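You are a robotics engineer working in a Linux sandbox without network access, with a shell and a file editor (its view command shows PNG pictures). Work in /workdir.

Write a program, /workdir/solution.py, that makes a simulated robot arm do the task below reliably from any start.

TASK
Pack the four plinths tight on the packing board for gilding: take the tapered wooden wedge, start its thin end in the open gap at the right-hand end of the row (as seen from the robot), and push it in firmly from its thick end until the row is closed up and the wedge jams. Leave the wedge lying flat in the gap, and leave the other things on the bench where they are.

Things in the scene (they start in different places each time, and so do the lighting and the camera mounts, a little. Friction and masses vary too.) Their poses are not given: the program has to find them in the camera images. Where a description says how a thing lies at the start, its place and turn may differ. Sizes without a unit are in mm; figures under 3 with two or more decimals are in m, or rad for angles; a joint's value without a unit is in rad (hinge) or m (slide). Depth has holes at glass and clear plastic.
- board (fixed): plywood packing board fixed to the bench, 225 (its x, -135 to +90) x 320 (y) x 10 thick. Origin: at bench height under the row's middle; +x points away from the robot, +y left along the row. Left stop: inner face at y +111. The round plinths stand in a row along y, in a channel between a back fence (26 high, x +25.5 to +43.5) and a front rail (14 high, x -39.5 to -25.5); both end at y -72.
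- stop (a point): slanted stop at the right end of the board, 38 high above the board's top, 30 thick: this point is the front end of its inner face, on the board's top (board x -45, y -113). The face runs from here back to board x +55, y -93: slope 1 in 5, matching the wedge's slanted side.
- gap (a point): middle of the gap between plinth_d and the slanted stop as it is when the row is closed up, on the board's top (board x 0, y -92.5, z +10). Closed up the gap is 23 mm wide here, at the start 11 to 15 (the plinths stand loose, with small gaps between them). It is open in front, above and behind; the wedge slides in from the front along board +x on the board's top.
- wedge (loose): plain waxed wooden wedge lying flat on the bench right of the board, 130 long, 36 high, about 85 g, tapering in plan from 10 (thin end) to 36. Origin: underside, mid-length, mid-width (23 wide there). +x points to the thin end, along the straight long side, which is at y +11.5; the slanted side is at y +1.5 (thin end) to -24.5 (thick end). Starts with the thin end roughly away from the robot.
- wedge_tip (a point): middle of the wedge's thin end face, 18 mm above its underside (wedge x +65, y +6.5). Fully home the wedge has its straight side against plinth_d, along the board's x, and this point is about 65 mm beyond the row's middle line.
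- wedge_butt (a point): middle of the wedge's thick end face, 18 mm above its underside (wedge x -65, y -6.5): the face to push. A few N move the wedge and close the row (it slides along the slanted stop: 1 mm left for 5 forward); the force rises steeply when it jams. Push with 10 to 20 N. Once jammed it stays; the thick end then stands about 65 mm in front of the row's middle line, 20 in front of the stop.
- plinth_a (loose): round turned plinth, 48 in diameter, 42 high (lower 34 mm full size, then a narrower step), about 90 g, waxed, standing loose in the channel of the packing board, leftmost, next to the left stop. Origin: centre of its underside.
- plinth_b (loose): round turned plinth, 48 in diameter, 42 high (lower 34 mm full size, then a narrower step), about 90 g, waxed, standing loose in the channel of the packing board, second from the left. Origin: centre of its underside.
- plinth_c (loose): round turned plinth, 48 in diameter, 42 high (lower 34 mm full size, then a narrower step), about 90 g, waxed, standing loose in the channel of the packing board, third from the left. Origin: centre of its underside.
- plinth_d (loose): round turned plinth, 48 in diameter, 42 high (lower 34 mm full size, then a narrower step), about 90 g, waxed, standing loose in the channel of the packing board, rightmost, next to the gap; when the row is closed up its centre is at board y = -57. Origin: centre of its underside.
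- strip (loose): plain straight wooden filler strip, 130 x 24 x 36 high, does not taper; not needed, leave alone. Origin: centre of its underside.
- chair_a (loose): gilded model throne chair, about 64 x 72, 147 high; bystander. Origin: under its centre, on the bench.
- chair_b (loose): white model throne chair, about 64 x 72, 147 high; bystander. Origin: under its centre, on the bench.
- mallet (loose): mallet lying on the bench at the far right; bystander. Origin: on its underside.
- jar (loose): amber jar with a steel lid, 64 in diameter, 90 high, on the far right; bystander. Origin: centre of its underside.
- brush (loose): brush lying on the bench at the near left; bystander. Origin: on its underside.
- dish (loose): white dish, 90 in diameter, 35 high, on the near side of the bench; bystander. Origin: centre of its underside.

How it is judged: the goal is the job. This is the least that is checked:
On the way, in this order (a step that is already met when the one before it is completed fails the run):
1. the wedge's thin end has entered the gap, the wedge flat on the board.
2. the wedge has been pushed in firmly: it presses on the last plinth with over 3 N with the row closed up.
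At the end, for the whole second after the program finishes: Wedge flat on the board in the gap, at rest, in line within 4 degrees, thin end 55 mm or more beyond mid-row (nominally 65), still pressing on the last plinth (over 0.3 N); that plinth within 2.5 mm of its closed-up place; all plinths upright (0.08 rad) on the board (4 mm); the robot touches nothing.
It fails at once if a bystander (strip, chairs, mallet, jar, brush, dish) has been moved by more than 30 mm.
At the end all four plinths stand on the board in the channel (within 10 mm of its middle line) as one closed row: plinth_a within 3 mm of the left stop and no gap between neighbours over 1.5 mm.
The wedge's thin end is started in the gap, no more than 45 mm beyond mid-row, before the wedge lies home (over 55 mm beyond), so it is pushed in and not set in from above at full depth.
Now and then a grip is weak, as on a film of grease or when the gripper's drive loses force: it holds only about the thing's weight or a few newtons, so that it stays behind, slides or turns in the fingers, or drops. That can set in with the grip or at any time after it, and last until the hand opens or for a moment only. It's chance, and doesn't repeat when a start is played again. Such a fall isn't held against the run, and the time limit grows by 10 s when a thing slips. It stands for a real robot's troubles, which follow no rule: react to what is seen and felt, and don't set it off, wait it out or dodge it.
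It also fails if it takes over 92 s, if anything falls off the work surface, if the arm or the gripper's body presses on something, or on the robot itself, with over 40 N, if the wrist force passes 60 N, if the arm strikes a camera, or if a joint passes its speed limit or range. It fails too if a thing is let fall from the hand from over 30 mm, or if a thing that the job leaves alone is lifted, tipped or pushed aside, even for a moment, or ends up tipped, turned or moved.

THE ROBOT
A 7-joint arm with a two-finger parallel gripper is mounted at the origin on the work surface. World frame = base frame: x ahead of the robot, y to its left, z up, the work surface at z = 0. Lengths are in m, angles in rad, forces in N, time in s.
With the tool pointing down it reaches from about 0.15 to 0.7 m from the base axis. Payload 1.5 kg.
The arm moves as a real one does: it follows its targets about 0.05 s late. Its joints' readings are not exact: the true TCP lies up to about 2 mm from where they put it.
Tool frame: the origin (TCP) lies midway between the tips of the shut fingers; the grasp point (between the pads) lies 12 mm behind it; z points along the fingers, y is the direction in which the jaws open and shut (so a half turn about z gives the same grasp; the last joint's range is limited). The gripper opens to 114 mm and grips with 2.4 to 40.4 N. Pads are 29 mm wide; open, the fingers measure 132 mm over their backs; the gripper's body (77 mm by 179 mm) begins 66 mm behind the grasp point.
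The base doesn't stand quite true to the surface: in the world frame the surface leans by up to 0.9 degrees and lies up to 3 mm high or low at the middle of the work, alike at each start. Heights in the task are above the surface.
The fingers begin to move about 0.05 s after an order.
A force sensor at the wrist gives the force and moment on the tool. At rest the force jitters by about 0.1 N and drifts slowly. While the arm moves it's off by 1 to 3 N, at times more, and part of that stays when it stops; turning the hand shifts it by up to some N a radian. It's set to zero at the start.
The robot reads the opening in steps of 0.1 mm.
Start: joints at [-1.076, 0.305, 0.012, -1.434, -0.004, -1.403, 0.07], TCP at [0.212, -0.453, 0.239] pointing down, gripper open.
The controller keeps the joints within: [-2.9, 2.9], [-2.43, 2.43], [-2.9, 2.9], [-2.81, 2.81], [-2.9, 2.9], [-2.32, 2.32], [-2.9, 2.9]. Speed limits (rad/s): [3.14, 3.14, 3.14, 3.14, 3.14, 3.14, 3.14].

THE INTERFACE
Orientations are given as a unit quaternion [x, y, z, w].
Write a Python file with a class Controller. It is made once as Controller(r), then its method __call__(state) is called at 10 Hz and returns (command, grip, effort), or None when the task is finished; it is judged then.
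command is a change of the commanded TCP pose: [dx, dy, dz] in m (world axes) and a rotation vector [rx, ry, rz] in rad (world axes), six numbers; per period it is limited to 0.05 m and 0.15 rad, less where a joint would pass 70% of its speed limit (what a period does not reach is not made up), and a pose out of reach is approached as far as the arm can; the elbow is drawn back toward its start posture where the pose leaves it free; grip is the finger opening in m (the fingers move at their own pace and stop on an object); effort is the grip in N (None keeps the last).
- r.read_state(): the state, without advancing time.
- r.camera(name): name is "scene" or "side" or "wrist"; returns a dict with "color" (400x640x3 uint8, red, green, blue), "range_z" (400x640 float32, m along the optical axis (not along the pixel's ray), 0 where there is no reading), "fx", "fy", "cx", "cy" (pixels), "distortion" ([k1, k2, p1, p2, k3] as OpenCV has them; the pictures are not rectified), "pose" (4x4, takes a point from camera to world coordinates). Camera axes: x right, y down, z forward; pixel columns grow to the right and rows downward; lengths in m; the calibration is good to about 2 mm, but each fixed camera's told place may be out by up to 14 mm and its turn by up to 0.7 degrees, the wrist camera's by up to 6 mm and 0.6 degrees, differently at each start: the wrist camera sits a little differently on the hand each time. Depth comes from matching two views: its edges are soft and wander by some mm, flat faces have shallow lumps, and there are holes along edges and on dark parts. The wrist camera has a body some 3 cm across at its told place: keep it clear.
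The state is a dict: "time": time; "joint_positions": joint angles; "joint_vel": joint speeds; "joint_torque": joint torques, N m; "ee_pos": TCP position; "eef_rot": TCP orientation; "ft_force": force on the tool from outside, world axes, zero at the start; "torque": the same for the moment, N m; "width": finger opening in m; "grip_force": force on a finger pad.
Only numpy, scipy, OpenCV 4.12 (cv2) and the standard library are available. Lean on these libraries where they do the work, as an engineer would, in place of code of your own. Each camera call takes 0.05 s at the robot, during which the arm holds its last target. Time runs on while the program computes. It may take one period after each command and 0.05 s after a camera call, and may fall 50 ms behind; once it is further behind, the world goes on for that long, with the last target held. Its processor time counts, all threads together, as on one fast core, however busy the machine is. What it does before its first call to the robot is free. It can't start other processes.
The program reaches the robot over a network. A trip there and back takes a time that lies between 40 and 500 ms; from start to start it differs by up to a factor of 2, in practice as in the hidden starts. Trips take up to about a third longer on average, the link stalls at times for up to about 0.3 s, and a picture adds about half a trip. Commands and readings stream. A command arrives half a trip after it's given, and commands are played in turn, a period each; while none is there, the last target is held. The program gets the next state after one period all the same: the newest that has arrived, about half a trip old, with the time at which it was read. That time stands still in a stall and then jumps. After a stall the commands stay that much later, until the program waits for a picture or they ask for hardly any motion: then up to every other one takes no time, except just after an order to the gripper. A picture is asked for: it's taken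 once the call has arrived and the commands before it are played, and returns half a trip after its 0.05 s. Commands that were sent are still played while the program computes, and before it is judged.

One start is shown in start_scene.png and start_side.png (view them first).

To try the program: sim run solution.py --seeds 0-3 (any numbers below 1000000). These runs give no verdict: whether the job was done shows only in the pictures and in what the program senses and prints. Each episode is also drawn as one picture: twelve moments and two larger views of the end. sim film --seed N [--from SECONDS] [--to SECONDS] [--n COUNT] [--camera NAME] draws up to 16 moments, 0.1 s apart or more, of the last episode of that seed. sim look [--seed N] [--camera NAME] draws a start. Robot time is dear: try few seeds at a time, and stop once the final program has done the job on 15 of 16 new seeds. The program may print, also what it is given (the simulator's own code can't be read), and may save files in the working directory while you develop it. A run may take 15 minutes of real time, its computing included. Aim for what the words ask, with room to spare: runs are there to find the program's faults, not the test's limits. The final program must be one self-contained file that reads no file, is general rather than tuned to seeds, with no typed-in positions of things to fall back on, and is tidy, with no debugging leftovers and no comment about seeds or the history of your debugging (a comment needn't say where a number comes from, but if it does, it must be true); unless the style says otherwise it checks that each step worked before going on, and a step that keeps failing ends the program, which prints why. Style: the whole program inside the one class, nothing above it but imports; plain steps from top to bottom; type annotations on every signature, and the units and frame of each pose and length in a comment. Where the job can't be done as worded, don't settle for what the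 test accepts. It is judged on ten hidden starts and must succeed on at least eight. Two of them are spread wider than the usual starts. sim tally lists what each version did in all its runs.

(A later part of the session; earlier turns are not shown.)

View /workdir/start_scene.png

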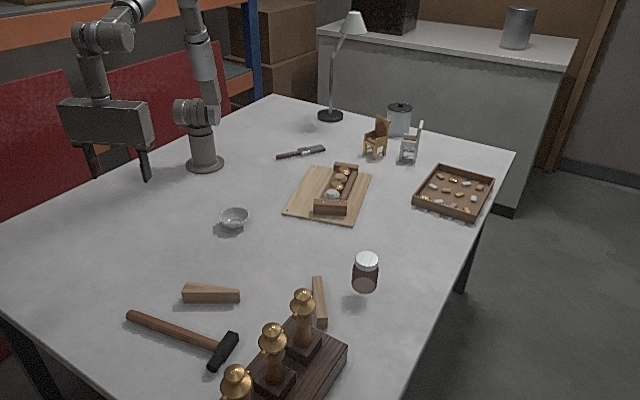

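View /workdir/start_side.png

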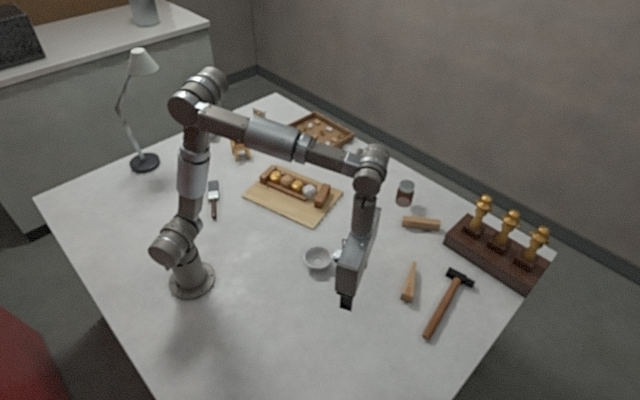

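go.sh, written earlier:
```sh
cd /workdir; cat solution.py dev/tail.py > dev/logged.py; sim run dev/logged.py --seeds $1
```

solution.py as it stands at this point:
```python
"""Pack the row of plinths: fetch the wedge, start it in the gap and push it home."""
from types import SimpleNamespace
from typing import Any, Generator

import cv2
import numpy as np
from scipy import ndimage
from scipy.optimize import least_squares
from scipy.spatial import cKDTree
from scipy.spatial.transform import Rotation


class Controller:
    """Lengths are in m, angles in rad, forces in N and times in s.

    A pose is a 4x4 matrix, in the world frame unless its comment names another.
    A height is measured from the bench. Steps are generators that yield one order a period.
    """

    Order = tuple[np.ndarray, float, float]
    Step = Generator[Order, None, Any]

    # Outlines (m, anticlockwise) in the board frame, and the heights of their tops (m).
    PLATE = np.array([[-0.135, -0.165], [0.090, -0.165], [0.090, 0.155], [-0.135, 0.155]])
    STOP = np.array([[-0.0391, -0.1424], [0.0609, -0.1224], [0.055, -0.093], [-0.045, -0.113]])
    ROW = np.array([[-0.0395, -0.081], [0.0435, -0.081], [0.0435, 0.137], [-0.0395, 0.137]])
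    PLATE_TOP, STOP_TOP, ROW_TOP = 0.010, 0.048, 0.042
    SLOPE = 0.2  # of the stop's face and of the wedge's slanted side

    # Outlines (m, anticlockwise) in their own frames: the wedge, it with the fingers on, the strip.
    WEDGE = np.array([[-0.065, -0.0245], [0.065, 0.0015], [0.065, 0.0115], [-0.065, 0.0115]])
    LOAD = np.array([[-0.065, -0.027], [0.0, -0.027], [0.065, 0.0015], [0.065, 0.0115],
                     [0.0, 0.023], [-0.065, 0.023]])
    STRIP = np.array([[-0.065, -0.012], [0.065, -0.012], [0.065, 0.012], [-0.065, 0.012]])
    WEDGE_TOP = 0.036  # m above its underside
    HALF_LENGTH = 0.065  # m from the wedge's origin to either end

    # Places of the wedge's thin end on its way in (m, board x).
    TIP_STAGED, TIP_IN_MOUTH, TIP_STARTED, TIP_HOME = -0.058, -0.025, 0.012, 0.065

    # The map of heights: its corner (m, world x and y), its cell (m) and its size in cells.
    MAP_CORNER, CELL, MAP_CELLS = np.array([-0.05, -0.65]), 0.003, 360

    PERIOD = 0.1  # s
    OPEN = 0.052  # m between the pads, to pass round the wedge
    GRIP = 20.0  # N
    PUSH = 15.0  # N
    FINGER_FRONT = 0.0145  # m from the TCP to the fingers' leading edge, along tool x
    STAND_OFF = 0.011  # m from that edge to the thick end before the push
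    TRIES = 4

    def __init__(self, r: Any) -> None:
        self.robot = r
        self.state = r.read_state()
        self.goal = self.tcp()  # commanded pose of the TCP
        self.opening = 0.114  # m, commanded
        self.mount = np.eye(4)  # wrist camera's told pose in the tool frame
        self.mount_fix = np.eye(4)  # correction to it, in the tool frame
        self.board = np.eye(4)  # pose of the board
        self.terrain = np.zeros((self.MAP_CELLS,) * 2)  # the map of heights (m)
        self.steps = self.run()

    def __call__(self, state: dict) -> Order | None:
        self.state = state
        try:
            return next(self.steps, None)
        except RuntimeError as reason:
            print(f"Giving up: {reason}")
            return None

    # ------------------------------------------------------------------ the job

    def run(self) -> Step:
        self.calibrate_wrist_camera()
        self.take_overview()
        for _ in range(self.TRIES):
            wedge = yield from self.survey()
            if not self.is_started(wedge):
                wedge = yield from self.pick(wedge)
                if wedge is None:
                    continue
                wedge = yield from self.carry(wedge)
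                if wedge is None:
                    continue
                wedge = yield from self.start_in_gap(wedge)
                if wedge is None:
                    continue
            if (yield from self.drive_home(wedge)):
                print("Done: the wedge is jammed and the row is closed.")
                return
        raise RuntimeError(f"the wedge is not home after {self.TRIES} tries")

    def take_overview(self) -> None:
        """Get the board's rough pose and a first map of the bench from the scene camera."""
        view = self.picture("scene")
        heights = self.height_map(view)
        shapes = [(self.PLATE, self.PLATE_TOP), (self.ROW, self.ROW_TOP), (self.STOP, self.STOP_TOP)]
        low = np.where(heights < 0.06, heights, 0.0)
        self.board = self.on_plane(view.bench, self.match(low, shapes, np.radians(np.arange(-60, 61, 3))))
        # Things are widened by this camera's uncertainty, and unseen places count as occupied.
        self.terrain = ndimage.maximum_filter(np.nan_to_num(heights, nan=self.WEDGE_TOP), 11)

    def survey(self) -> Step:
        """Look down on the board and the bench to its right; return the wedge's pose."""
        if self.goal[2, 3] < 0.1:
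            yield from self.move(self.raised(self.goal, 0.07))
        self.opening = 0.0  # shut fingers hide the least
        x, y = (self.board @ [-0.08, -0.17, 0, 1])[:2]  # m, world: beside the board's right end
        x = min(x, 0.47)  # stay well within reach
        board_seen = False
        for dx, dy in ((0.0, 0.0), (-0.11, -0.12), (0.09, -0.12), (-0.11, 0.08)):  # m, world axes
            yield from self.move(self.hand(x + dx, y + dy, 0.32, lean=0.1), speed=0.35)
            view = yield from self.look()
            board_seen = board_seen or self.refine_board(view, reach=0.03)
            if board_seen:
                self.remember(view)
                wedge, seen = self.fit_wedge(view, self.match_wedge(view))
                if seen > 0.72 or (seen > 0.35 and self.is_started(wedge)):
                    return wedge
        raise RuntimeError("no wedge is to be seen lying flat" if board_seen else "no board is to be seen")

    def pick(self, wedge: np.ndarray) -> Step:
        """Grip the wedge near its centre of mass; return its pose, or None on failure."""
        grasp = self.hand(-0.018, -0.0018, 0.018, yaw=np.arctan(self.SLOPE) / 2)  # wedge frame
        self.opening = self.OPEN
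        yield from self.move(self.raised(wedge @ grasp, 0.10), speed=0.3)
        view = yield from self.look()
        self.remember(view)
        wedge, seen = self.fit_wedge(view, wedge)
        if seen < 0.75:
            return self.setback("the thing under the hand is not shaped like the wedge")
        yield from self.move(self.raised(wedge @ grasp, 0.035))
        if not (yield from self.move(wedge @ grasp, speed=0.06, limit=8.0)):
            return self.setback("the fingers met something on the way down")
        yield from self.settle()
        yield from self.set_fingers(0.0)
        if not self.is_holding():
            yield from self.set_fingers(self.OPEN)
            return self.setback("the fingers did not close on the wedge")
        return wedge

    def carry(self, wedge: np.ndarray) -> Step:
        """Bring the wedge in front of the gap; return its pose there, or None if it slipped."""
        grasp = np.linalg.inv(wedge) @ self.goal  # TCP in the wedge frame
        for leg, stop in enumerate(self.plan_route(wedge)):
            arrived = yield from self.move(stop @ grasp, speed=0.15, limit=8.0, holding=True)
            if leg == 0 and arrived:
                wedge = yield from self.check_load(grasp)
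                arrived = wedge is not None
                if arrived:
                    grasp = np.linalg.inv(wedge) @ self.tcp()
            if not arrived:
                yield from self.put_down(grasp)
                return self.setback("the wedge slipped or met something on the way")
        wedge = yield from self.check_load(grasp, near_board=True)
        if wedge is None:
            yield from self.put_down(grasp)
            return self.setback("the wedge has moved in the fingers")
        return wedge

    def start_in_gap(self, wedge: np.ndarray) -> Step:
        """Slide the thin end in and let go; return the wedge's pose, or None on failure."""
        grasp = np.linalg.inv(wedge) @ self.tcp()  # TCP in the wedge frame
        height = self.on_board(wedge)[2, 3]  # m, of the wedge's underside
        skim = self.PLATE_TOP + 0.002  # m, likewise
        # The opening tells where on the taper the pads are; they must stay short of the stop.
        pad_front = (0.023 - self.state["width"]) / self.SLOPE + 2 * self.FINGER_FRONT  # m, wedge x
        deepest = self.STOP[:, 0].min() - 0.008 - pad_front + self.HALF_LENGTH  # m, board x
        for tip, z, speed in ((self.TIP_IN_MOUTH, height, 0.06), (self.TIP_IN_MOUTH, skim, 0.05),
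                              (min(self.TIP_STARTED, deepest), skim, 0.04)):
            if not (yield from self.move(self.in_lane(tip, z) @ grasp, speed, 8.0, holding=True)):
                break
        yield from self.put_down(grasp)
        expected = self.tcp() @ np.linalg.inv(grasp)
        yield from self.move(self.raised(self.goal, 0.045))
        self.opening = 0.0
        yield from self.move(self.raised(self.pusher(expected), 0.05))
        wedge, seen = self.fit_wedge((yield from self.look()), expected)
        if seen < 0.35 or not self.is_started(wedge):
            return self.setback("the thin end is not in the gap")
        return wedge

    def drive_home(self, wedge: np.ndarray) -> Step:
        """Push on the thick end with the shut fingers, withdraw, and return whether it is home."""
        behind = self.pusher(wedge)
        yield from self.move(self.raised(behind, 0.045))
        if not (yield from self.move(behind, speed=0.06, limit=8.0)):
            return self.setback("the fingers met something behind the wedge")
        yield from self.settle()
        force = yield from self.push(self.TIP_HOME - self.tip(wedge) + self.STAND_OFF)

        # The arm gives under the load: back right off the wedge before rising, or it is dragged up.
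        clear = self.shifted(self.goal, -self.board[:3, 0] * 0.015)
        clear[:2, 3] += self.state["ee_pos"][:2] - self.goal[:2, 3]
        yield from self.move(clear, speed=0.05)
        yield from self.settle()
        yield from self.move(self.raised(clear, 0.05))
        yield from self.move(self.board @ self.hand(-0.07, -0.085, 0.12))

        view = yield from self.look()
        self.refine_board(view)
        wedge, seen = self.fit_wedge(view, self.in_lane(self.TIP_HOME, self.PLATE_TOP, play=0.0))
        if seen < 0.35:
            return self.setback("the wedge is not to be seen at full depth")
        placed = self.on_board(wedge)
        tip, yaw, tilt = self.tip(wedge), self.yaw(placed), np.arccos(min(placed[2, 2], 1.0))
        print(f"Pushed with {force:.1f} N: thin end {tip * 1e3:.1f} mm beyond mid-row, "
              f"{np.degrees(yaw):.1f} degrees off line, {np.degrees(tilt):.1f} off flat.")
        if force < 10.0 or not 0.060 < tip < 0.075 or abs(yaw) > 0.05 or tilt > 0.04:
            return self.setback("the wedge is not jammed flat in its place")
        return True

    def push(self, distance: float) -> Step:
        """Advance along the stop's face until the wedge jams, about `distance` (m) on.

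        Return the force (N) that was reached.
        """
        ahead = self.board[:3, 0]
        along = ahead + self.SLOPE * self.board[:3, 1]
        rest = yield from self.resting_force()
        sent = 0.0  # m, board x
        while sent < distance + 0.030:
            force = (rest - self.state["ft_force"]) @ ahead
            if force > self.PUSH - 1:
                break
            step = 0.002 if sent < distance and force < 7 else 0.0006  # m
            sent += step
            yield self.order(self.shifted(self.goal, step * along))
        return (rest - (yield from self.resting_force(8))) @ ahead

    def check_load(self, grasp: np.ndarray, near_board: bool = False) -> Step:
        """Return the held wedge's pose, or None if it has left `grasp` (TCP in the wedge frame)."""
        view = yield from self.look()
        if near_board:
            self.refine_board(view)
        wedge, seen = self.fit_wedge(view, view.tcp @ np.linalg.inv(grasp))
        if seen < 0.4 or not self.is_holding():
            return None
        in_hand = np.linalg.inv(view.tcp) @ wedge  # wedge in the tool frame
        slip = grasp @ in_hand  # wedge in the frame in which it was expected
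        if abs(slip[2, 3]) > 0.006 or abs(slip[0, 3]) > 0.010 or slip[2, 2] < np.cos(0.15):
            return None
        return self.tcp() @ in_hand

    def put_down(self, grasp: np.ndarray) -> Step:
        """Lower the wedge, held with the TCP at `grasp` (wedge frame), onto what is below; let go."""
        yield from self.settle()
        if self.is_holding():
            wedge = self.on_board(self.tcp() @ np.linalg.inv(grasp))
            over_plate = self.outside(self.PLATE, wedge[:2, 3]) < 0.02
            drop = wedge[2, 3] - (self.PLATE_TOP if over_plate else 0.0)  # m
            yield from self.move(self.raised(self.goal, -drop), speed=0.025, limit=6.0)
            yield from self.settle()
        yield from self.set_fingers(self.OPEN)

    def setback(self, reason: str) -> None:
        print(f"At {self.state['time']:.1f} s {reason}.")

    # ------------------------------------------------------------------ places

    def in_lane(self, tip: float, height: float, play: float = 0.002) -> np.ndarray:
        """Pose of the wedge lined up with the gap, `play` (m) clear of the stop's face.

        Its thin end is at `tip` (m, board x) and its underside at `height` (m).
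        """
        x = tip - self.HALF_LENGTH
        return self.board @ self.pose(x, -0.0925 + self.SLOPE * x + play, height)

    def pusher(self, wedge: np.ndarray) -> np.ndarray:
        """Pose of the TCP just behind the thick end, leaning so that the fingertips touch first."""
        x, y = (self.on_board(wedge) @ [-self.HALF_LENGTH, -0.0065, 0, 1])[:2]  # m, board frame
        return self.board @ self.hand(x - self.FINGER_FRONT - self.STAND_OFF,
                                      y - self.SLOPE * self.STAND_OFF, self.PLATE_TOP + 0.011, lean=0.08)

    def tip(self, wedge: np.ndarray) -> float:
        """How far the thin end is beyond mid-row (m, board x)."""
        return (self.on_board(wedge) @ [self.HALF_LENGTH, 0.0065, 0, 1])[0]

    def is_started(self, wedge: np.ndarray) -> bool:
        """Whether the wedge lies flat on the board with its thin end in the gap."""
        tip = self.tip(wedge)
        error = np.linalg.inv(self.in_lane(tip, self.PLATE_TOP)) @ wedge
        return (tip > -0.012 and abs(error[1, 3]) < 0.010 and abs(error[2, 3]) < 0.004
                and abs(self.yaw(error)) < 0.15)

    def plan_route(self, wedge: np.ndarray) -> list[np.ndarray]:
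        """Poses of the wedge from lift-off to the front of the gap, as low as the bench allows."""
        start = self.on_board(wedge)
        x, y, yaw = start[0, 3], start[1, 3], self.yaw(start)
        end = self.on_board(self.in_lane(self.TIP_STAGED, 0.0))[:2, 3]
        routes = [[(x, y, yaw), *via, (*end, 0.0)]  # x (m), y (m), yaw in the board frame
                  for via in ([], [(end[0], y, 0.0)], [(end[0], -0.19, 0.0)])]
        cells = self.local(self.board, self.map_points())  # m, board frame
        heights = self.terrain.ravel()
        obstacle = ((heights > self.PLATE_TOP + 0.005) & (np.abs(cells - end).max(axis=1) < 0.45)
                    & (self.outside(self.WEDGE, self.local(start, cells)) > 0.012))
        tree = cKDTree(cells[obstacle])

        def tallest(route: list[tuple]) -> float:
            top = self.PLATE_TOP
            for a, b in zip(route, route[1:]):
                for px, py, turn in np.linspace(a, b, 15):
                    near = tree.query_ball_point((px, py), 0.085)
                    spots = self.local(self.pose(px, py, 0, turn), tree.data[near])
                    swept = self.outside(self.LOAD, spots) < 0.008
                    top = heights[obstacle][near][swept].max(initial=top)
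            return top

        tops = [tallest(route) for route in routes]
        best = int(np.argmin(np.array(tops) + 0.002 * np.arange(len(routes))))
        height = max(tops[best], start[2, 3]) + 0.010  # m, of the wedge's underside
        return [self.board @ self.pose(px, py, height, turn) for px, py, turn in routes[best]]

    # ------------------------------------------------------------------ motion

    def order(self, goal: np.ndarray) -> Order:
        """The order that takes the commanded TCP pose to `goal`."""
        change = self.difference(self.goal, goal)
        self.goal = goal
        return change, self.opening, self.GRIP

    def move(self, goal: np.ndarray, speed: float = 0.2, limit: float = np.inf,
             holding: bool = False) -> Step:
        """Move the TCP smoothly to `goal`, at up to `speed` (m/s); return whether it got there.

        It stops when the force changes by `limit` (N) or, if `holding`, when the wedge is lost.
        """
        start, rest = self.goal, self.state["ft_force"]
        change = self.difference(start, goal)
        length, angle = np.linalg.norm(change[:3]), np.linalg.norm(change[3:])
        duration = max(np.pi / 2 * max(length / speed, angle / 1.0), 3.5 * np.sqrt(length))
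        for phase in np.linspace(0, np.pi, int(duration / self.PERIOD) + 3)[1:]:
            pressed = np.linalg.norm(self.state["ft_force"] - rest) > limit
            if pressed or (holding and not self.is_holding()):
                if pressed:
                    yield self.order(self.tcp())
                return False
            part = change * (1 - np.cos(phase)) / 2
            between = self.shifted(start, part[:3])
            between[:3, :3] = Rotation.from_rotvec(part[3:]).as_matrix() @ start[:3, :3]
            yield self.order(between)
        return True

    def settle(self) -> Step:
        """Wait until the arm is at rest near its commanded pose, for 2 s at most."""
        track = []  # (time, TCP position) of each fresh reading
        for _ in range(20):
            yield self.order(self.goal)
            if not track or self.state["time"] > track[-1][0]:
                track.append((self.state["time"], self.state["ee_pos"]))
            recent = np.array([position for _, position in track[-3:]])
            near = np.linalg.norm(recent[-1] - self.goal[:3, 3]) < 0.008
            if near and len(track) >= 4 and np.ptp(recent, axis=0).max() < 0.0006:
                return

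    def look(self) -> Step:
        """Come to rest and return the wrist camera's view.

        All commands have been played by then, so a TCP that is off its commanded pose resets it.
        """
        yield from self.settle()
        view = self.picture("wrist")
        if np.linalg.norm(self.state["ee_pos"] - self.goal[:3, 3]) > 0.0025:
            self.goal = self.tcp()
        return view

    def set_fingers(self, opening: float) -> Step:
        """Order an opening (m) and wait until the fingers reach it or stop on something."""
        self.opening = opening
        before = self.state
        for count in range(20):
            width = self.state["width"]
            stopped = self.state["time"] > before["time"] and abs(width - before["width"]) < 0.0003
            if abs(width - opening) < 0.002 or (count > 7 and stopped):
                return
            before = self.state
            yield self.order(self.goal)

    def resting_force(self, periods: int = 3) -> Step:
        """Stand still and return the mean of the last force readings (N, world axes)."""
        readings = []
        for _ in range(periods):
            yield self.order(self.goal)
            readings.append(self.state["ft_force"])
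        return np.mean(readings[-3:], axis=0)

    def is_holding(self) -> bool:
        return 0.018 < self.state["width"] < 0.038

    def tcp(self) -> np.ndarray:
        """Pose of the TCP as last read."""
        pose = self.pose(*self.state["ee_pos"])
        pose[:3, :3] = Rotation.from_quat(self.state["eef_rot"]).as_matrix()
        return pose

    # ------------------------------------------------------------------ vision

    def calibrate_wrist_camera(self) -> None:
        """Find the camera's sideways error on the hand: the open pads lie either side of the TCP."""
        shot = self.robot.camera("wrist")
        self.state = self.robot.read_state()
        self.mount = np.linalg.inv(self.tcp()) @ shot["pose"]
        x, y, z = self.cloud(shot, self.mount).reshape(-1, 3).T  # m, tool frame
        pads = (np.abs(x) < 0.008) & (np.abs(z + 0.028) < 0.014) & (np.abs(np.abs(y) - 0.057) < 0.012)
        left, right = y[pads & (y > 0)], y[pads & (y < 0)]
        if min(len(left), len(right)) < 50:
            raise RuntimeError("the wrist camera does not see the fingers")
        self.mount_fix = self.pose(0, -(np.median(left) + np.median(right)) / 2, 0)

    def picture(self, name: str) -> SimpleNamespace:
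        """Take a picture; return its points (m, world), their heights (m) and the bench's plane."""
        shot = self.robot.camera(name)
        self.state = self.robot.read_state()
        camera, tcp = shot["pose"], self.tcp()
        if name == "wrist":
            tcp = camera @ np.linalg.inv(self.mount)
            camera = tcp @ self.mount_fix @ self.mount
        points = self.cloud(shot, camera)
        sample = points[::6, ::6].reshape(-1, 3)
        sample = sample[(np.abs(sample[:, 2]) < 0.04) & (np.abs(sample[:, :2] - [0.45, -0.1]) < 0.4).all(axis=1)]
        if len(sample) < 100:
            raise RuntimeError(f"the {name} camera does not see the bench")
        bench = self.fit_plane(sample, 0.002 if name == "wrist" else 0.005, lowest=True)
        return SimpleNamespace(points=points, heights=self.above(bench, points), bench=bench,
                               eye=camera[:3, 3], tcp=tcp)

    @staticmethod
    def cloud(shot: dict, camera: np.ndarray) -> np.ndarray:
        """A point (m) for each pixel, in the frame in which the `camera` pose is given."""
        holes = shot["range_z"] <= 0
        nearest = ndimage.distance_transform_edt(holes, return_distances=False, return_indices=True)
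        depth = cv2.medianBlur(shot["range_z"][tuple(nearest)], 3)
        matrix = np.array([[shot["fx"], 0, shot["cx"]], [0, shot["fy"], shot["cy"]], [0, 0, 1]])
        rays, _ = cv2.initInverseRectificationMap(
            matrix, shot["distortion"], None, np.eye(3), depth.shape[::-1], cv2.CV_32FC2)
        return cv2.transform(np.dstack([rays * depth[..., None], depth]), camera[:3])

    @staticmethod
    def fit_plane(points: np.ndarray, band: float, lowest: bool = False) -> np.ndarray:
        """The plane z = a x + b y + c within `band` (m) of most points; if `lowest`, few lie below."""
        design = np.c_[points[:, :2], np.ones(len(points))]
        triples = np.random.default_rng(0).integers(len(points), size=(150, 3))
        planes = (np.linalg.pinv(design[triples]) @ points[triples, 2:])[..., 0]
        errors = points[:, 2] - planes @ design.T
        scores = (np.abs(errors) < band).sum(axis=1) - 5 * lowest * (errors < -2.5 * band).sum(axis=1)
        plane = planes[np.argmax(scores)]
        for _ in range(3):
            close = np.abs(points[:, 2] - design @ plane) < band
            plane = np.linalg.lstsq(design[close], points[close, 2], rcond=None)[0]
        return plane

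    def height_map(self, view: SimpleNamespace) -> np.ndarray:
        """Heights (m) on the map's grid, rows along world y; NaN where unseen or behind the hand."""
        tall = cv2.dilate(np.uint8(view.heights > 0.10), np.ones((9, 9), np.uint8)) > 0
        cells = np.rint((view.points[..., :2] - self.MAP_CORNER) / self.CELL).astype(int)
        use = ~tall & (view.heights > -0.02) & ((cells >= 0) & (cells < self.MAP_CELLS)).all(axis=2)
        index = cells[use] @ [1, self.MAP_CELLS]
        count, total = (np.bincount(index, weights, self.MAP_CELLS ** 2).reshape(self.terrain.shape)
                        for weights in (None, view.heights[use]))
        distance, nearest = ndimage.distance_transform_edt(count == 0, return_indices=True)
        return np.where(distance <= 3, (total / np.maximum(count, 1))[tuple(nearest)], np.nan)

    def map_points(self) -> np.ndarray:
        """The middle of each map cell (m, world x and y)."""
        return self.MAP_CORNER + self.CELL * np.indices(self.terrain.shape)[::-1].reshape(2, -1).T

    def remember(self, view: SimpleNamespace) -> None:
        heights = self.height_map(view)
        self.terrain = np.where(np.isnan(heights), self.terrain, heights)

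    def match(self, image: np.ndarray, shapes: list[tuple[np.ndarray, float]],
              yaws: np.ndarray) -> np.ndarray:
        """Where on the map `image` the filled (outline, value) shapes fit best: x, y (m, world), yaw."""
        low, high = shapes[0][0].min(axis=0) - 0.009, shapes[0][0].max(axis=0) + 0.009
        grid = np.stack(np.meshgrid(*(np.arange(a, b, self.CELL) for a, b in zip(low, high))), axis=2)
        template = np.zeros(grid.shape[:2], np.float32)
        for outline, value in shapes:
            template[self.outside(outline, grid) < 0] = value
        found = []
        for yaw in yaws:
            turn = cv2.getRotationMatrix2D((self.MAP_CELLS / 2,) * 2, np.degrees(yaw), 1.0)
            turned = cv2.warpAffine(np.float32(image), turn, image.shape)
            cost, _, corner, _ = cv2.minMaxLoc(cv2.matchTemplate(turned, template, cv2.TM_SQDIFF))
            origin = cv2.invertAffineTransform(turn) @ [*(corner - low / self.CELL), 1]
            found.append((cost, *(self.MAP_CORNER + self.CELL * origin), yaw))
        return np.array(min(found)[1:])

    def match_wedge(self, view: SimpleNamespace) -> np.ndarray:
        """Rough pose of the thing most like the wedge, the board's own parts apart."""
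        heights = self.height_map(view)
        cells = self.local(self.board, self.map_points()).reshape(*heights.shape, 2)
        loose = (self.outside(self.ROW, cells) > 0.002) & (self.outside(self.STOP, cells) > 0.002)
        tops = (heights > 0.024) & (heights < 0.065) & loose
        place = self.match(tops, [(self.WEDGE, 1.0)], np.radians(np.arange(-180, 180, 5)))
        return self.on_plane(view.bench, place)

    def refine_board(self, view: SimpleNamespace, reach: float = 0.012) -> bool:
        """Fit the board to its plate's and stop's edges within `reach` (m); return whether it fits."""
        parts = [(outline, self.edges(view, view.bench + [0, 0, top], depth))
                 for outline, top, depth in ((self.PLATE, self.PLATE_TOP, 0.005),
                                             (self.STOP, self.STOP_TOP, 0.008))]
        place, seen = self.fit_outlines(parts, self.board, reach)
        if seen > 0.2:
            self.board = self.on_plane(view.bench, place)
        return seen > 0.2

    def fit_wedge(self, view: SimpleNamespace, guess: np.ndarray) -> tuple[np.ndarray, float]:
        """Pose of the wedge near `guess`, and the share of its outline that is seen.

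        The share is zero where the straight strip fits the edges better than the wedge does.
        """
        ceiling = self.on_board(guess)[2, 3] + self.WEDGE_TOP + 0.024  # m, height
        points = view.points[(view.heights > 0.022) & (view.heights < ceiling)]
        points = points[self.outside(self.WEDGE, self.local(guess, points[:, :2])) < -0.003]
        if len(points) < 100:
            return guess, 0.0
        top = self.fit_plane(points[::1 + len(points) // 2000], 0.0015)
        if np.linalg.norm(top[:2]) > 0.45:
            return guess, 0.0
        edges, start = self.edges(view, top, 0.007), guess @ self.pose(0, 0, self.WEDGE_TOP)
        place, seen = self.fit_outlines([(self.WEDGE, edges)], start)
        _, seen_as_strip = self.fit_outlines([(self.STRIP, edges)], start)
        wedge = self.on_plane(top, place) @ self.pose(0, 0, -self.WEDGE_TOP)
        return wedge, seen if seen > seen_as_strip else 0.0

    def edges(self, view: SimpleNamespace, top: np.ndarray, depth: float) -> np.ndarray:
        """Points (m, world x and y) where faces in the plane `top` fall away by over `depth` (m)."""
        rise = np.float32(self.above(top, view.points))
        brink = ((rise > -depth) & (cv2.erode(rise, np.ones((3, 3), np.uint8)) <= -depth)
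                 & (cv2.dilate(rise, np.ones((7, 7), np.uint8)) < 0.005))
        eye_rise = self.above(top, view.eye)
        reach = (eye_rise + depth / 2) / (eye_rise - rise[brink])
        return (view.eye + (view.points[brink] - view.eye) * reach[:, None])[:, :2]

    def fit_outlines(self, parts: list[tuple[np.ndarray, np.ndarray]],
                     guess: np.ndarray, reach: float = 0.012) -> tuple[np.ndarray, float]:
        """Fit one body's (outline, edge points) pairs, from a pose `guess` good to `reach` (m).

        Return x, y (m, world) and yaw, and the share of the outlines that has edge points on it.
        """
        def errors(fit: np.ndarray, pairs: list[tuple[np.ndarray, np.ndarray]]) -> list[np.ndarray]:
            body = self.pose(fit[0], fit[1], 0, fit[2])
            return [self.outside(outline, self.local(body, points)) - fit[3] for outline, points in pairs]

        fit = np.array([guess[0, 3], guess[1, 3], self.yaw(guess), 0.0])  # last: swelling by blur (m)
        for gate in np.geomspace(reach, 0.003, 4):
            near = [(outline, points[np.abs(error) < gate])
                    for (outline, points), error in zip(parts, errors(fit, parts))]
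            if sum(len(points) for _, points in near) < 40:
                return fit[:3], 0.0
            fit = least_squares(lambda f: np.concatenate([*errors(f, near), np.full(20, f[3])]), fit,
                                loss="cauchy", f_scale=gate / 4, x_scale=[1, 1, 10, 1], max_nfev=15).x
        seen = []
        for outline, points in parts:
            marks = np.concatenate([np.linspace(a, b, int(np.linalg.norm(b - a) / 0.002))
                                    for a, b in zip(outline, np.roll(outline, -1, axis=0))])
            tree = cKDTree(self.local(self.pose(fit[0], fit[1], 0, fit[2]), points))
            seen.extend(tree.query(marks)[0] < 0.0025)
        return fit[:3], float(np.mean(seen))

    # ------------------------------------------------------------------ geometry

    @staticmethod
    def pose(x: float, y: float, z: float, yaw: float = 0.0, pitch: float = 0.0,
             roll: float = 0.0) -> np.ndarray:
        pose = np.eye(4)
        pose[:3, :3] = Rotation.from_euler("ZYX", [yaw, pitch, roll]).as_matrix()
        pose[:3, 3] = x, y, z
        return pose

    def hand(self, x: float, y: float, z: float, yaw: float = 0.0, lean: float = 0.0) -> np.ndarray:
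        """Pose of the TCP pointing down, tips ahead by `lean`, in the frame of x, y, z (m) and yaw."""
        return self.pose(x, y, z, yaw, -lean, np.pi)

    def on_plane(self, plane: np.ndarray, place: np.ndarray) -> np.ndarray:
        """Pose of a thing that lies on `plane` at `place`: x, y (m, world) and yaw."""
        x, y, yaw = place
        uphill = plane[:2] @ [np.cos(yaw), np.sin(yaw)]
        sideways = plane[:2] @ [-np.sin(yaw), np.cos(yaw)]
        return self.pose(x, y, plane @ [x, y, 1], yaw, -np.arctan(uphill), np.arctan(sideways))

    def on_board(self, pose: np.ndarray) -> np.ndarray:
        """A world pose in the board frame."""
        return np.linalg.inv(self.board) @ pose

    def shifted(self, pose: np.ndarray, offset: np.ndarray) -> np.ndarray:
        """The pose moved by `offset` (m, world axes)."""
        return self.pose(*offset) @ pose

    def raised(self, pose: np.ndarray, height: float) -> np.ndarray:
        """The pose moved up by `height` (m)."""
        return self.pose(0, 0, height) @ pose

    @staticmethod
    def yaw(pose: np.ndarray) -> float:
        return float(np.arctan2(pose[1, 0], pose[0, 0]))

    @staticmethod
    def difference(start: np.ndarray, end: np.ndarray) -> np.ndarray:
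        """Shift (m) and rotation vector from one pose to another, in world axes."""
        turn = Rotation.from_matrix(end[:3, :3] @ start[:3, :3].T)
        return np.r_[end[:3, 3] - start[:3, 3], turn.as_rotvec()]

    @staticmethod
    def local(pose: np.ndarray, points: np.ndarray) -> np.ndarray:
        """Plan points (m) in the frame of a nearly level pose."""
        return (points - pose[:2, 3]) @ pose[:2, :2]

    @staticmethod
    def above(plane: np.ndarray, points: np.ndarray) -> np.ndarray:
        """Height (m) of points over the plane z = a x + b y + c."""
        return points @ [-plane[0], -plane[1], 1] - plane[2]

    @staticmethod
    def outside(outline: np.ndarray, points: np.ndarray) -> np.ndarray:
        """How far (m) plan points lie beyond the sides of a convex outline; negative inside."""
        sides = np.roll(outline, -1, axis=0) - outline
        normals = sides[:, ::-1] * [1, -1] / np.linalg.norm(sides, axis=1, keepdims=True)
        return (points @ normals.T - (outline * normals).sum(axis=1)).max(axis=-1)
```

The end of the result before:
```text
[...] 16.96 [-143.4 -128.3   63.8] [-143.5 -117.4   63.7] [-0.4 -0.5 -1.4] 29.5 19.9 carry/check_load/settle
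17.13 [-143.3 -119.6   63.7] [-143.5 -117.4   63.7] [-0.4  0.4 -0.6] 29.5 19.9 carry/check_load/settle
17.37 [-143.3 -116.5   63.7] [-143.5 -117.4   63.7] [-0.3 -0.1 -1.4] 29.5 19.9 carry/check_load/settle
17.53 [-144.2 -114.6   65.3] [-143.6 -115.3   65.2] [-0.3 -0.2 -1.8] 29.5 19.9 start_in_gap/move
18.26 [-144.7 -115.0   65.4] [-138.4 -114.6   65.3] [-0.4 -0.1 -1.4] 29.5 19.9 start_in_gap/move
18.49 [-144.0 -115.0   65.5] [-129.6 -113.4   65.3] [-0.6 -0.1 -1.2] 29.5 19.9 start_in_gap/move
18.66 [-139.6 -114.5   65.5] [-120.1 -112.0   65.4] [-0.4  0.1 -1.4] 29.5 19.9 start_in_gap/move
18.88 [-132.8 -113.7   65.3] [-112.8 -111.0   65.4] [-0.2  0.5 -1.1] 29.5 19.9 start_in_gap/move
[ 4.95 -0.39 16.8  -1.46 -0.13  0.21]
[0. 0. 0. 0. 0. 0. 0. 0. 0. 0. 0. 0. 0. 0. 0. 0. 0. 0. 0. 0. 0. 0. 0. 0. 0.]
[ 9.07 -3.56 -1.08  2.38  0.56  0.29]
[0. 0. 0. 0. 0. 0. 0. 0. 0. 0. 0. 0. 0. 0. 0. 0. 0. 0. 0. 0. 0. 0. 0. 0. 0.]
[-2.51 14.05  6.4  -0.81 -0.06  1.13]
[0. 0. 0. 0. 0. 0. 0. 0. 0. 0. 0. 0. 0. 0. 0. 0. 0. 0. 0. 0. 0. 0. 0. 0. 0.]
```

```bash
cd /workdir; sed -i 's/GRIP = 20.0  # N/GRIP = 10.0  # N; a hard squeeze tends to press a taper out of the fingers/' solution.py; bash dev/go.sh 3-6
```

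```text
seed 3: ran (42.81 s, 1.01 s of it while the program computed)
  peaks (forces smoothed over 0.04 s; joint_speed as a share of its limit): {'wrist_N': 18.37, 'joint_speed': 0.24}
  printed:
    4.5 board [677.0, -55.9, 0.1, 2.5, 0.1, 0.1] cov 0.61 was [-0.6, 6.8, -11.8, 0.5]
    4.5 wedge [-215.8, -315.4, 0.1, -22.2, -0.4, 2.4] guess [-216.2, -319.8, 0.0, -22.5, 0.0, -0.0] cov 0.94 strip 0.69 w 0.5
    7.8 wedge [-215.6, -318.3, 1.8, -22.9, 0.1, -0.3] guess [-215.8, -315.4, 0.1, -22.2, -0.4, 2.4] cov 0.98 strip 0.63 w 52.0
    route [[-215.6, -318.3, 20.0, -22.9], [-123.0, -115.1, 20.0, -0.0]]
    13.4 wedge [-213.8, -318.8, 19.9, -22.3, -0.4, 0.5] guess [-216.0, -318.8, 20.0, -22.9, -0.0, -0.1] cov 0.62 strip 0.24 w 29.2
    17.5 board [678.7, -58.6, 1.0, 2.7, 0.1, 0.1] cov 0.33 was [-1.6, 2.8, -0.9, -0.2]
    17.5 wedge [-125.6, -112.3, 19.0, -0.3, 0.0, 0.2] guess [-125.5, -112.4, 19.0, -0.2, 0.1, 0.0] cov 0.60 strip 0.35 w 29.2
    25.9 wedge [-52.9, -100.8, 10.0, 0.4, 0.0, 0.5] guess [-52.0, -102.4, 10.3, -0.1, 0.2, -0.1] cov 0.86 strip 0.60 w 0.5
    40.7 board [678.3, -57.3, 1.3, 3.0, 0.1, 0.1] cov 0.81 was [0.4, -1.4, -0.3, -0.2]
    40.7 wedge [2.7, -92.0, 10.2, -0.3, -0.1, 0.2] guess [-0.0, -92.5, 10.0, -0.0, -0.0, -0.0] cov 0.62 strip 0.53 w 0.5
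    Pushed with 16.5 N: thin end 67.7 mm beyond mid-row, -0.3 degrees off line, 0.2 off flat.
    Done: the wedge is jammed and the row is closed.
    /workdir/dev/r_1799218071015.pkl
seed 4: ran (42.76 s, 1.18 s of it while the program computed)
  peaks (forces smoothed over 0.04 s; joint_speed as a share of its limit): {'wrist_N': 18.58, 'joint_speed': 0.14}
  printed:
    5.4 board [627.7, 49.3, -5.9, -14.1, 0.1, -0.1] cov 0.81 was [-13.8, -0.3, 10.9, -0.9]
    5.4 wedge [-81.4, -277.7, -0.2, 6.1, -0.4, 0.6] guess [-80.0, -279.8, -0.0, 4.1, 0.0, -0.0] cov 0.86 strip 0.69 w 0.5
    8.9 wedge [-79.9, -278.2, -0.3, 6.3, 0.0, -0.1] guess [-81.4, -277.7, -0.2, 6.1, -0.4, 0.6] cov 0.97 strip 0.64 w 52.0
    route [[-79.9, -278.2, 20.0, 6.3], [-123.0, -115.1, 20.0, 0.0]]
    14.1 wedge [-77.3, -278.2, 19.8, 6.5, -0.2, 0.1] guess [-80.0, -278.7, 19.9, 6.2, -0.0, -0.0] cov 0.57 strip 0.08 w 29.0
    17.8 board [629.3, 48.2, -6.5, -14.2, 0.1, -0.0] cov 0.33 was [-1.8, 0.7, 0.6, 0.0]
    17.8 wedge [-125.3, -115.0, 21.0, -0.0, 0.0, 0.2] guess [-125.1, -115.1, 21.0, -0.0, 0.0, -0.1] cov 0.55 strip 0.10 w 29.0
    26.2 wedge [-52.6, -101.2, 9.9, -0.2, -0.0, 0.1] guess [-53.0, -101.9, 10.0, -0.1, -0.0, -0.0] cov 0.88 strip 0.61 w 0.5
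    40.8 board [629.4, 48.4, -5.7, -14.1, 0.1, 0.0] cov 0.78 was [-0.0, -0.2, -0.8, -0.1]
    40.8 wedge [3.8, -91.6, 10.1, -0.1, 0.2, 0.2] guess [0.0, -92.5, 10.0, -0.0, 0.0, -0.0] cov 0.66 strip 0.53 w 0.5
    Pushed with 16.7 N: thin end 68.9 mm beyond mid-row, -0.1 degrees off line, 0.2 off flat.
    Done: the wedge is jammed and the row is closed.
    /workdir/dev/r_1799218069189.pkl
seed 5: ran (39.38 s, 0.88 s of it while the program computed)
  peaks (forces smoothed over 0.04 s; joint_speed as a share of its limit): {'wrist_N': 17.8, 'joint_speed': 0.19}
  printed:
    4.9 board [625.6, 85.4, -5.9, -7.8, 0.3, -0.1] cov 0.84 was [-6.3, -4.7, 5.1, 1.8]
    4.9 wedge [-89.7, -385.0, -0.1, -1.4, -0.4, 1.4] guess [-91.8, -389.2, -0.0, -2.2, -0.0, 0.0] cov 0.91 strip 0.55 w 0.5
    7.9 wedge [-90.8, -385.4, 0.7, -1.7, 0.0, -0.4] guess [-89.7, -385.0, -0.1, -1.4, -0.4, 1.4] cov 0.99 strip 0.64 w 52.0
    route [[-90.8, -385.4, 20.0, -1.7], [-123.0, -115.1, 20.0, -0.0]]
    12.9 wedge [-89.3, -385.1, 20.1, -1.5, -0.2, 0.4] guess [-90.9, -385.6, 19.9, -1.7, -0.0, -0.0] cov 0.55 strip 0.10 w 28.3
    16.7 board [625.1, 84.6, -5.3, -7.7, 0.3, -0.2] cov 0.32 was [0.4, 0.9, -0.6, -0.1]
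    16.7 wedge [-123.2, -116.1, 19.5, -0.3, 0.0, 0.0] guess [-123.2, -116.0, 19.5, -0.4, -0.0, 0.0] cov 0.55 strip 0.10 w 28.3
    24.4 wedge [-55.3, -102.2, 10.2, 0.1, 0.0, 0.1] guess [-54.9, -101.6, 10.4, -0.0, 0.1, 0.0] cov 0.86 strip 0.57 w 0.5
    37.5 board [625.0, 85.6, -5.2, -7.6, 0.3, -0.2] cov 0.78 was [0.3, -1.0, -0.1, -0.0]
    37.5 wedge [3.9, -92.7, 10.2, 0.2, 0.1, 0.2] guess [0.0, -92.5, 10.0, -0.0, 0.0, -0.0] cov 0.64 strip 0.53 w 0.5
    Pushed with 15.4 N: thin end 68.9 mm beyond mid-row, 0.2 degrees off line, 0.3 off flat.
    Done: the wedge is jammed and the row is closed.
    /workdir/dev/r_1799218066427.pkl
seed 6: ran (42.13 s, 1.23 s of it while the program computed)
  peaks (forces smoothed over 0.04 s; joint_speed as a share of its limit): {'wrist_N': 17.95, 'joint_speed': 0.13}
  printed:
    4.8 board [547.4, 16.0, -0.7, -4.3, 0.1, 0.0] cov 0.80 was [3.1, 6.3, 3.6, 1.3]
    4.8 wedge [-68.1, -344.0, 0.1, 0.5, -0.4, 2.3] guess [-69.5, -351.1, 0.0, -0.7, 0.0, 0.0] cov 0.88 strip 0.57 w 0.5
    8.0 wedge [-70.3, -345.9, 2.3, -0.4, -0.0, -0.1] guess [-68.1, -344.0, 0.1, 0.5, -0.4, 2.3] cov 0.98 strip 0.66 w 52.0
    route [[-70.3, -345.9, 44.5, -0.4], [-123.0, -115.1, 44.5, 0.0]]
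    13.2 wedge [-68.6, -346.4, 44.6, -0.2, -0.6, 0.4] guess [-70.7, -347.3, 44.4, -0.5, -0.0, -0.0] cov 0.63 strip 0.44 w 29.2
    17.1 board [549.3, 14.1, 0.2, -4.2, 0.1, 0.0] cov 0.36 was [-2.1, 1.8, -1.0, -0.1]
    17.1 wedge [-126.3, -115.5, 43.7, 0.0, 0.0, -0.2] guess [-126.6, -115.3, 43.6, -0.4, 0.0, -0.0] cov 0.61 strip 0.42 w 29.2
    25.7 wedge [-54.6, -101.3, 10.0, 0.0, -0.0, 0.3] guess [-51.5, -102.7, 10.2, -0.2, 0.2, -0.0] cov 0.86 strip 0.62 w 0.5
    40.2 board [549.3, 15.4, 0.5, -4.1, 0.1, 0.0] cov 0.81 was [0.2, -1.4, -0.3, -0.1]
    40.2 wedge [2.8, -92.6, 10.3, 0.2, 0.0, 0.3] guess [0.0, -92.5, 10.0, -0.0, 0.0, -0.0] cov 0.64 strip 0.54 w 0.5
    Pushed with 15.8 N: thin end 67.8 mm beyond mid-row, 0.2 degrees off line, 0.3 off flat.
    Done: the wedge is jammed and the row is closed.
    /workdir/dev/r_1799218070671.pkl
seed 3 drawn, picture: /workdir/pics/film_19_3.png
seed 4 drawn, picture: /workdir/pics/film_19_4.png
seed 5 drawn, picture: /workdir/pics/film_19_5.png
seed 6 drawn, picture: /workdir/pics/film_19_6.png
4 run
```

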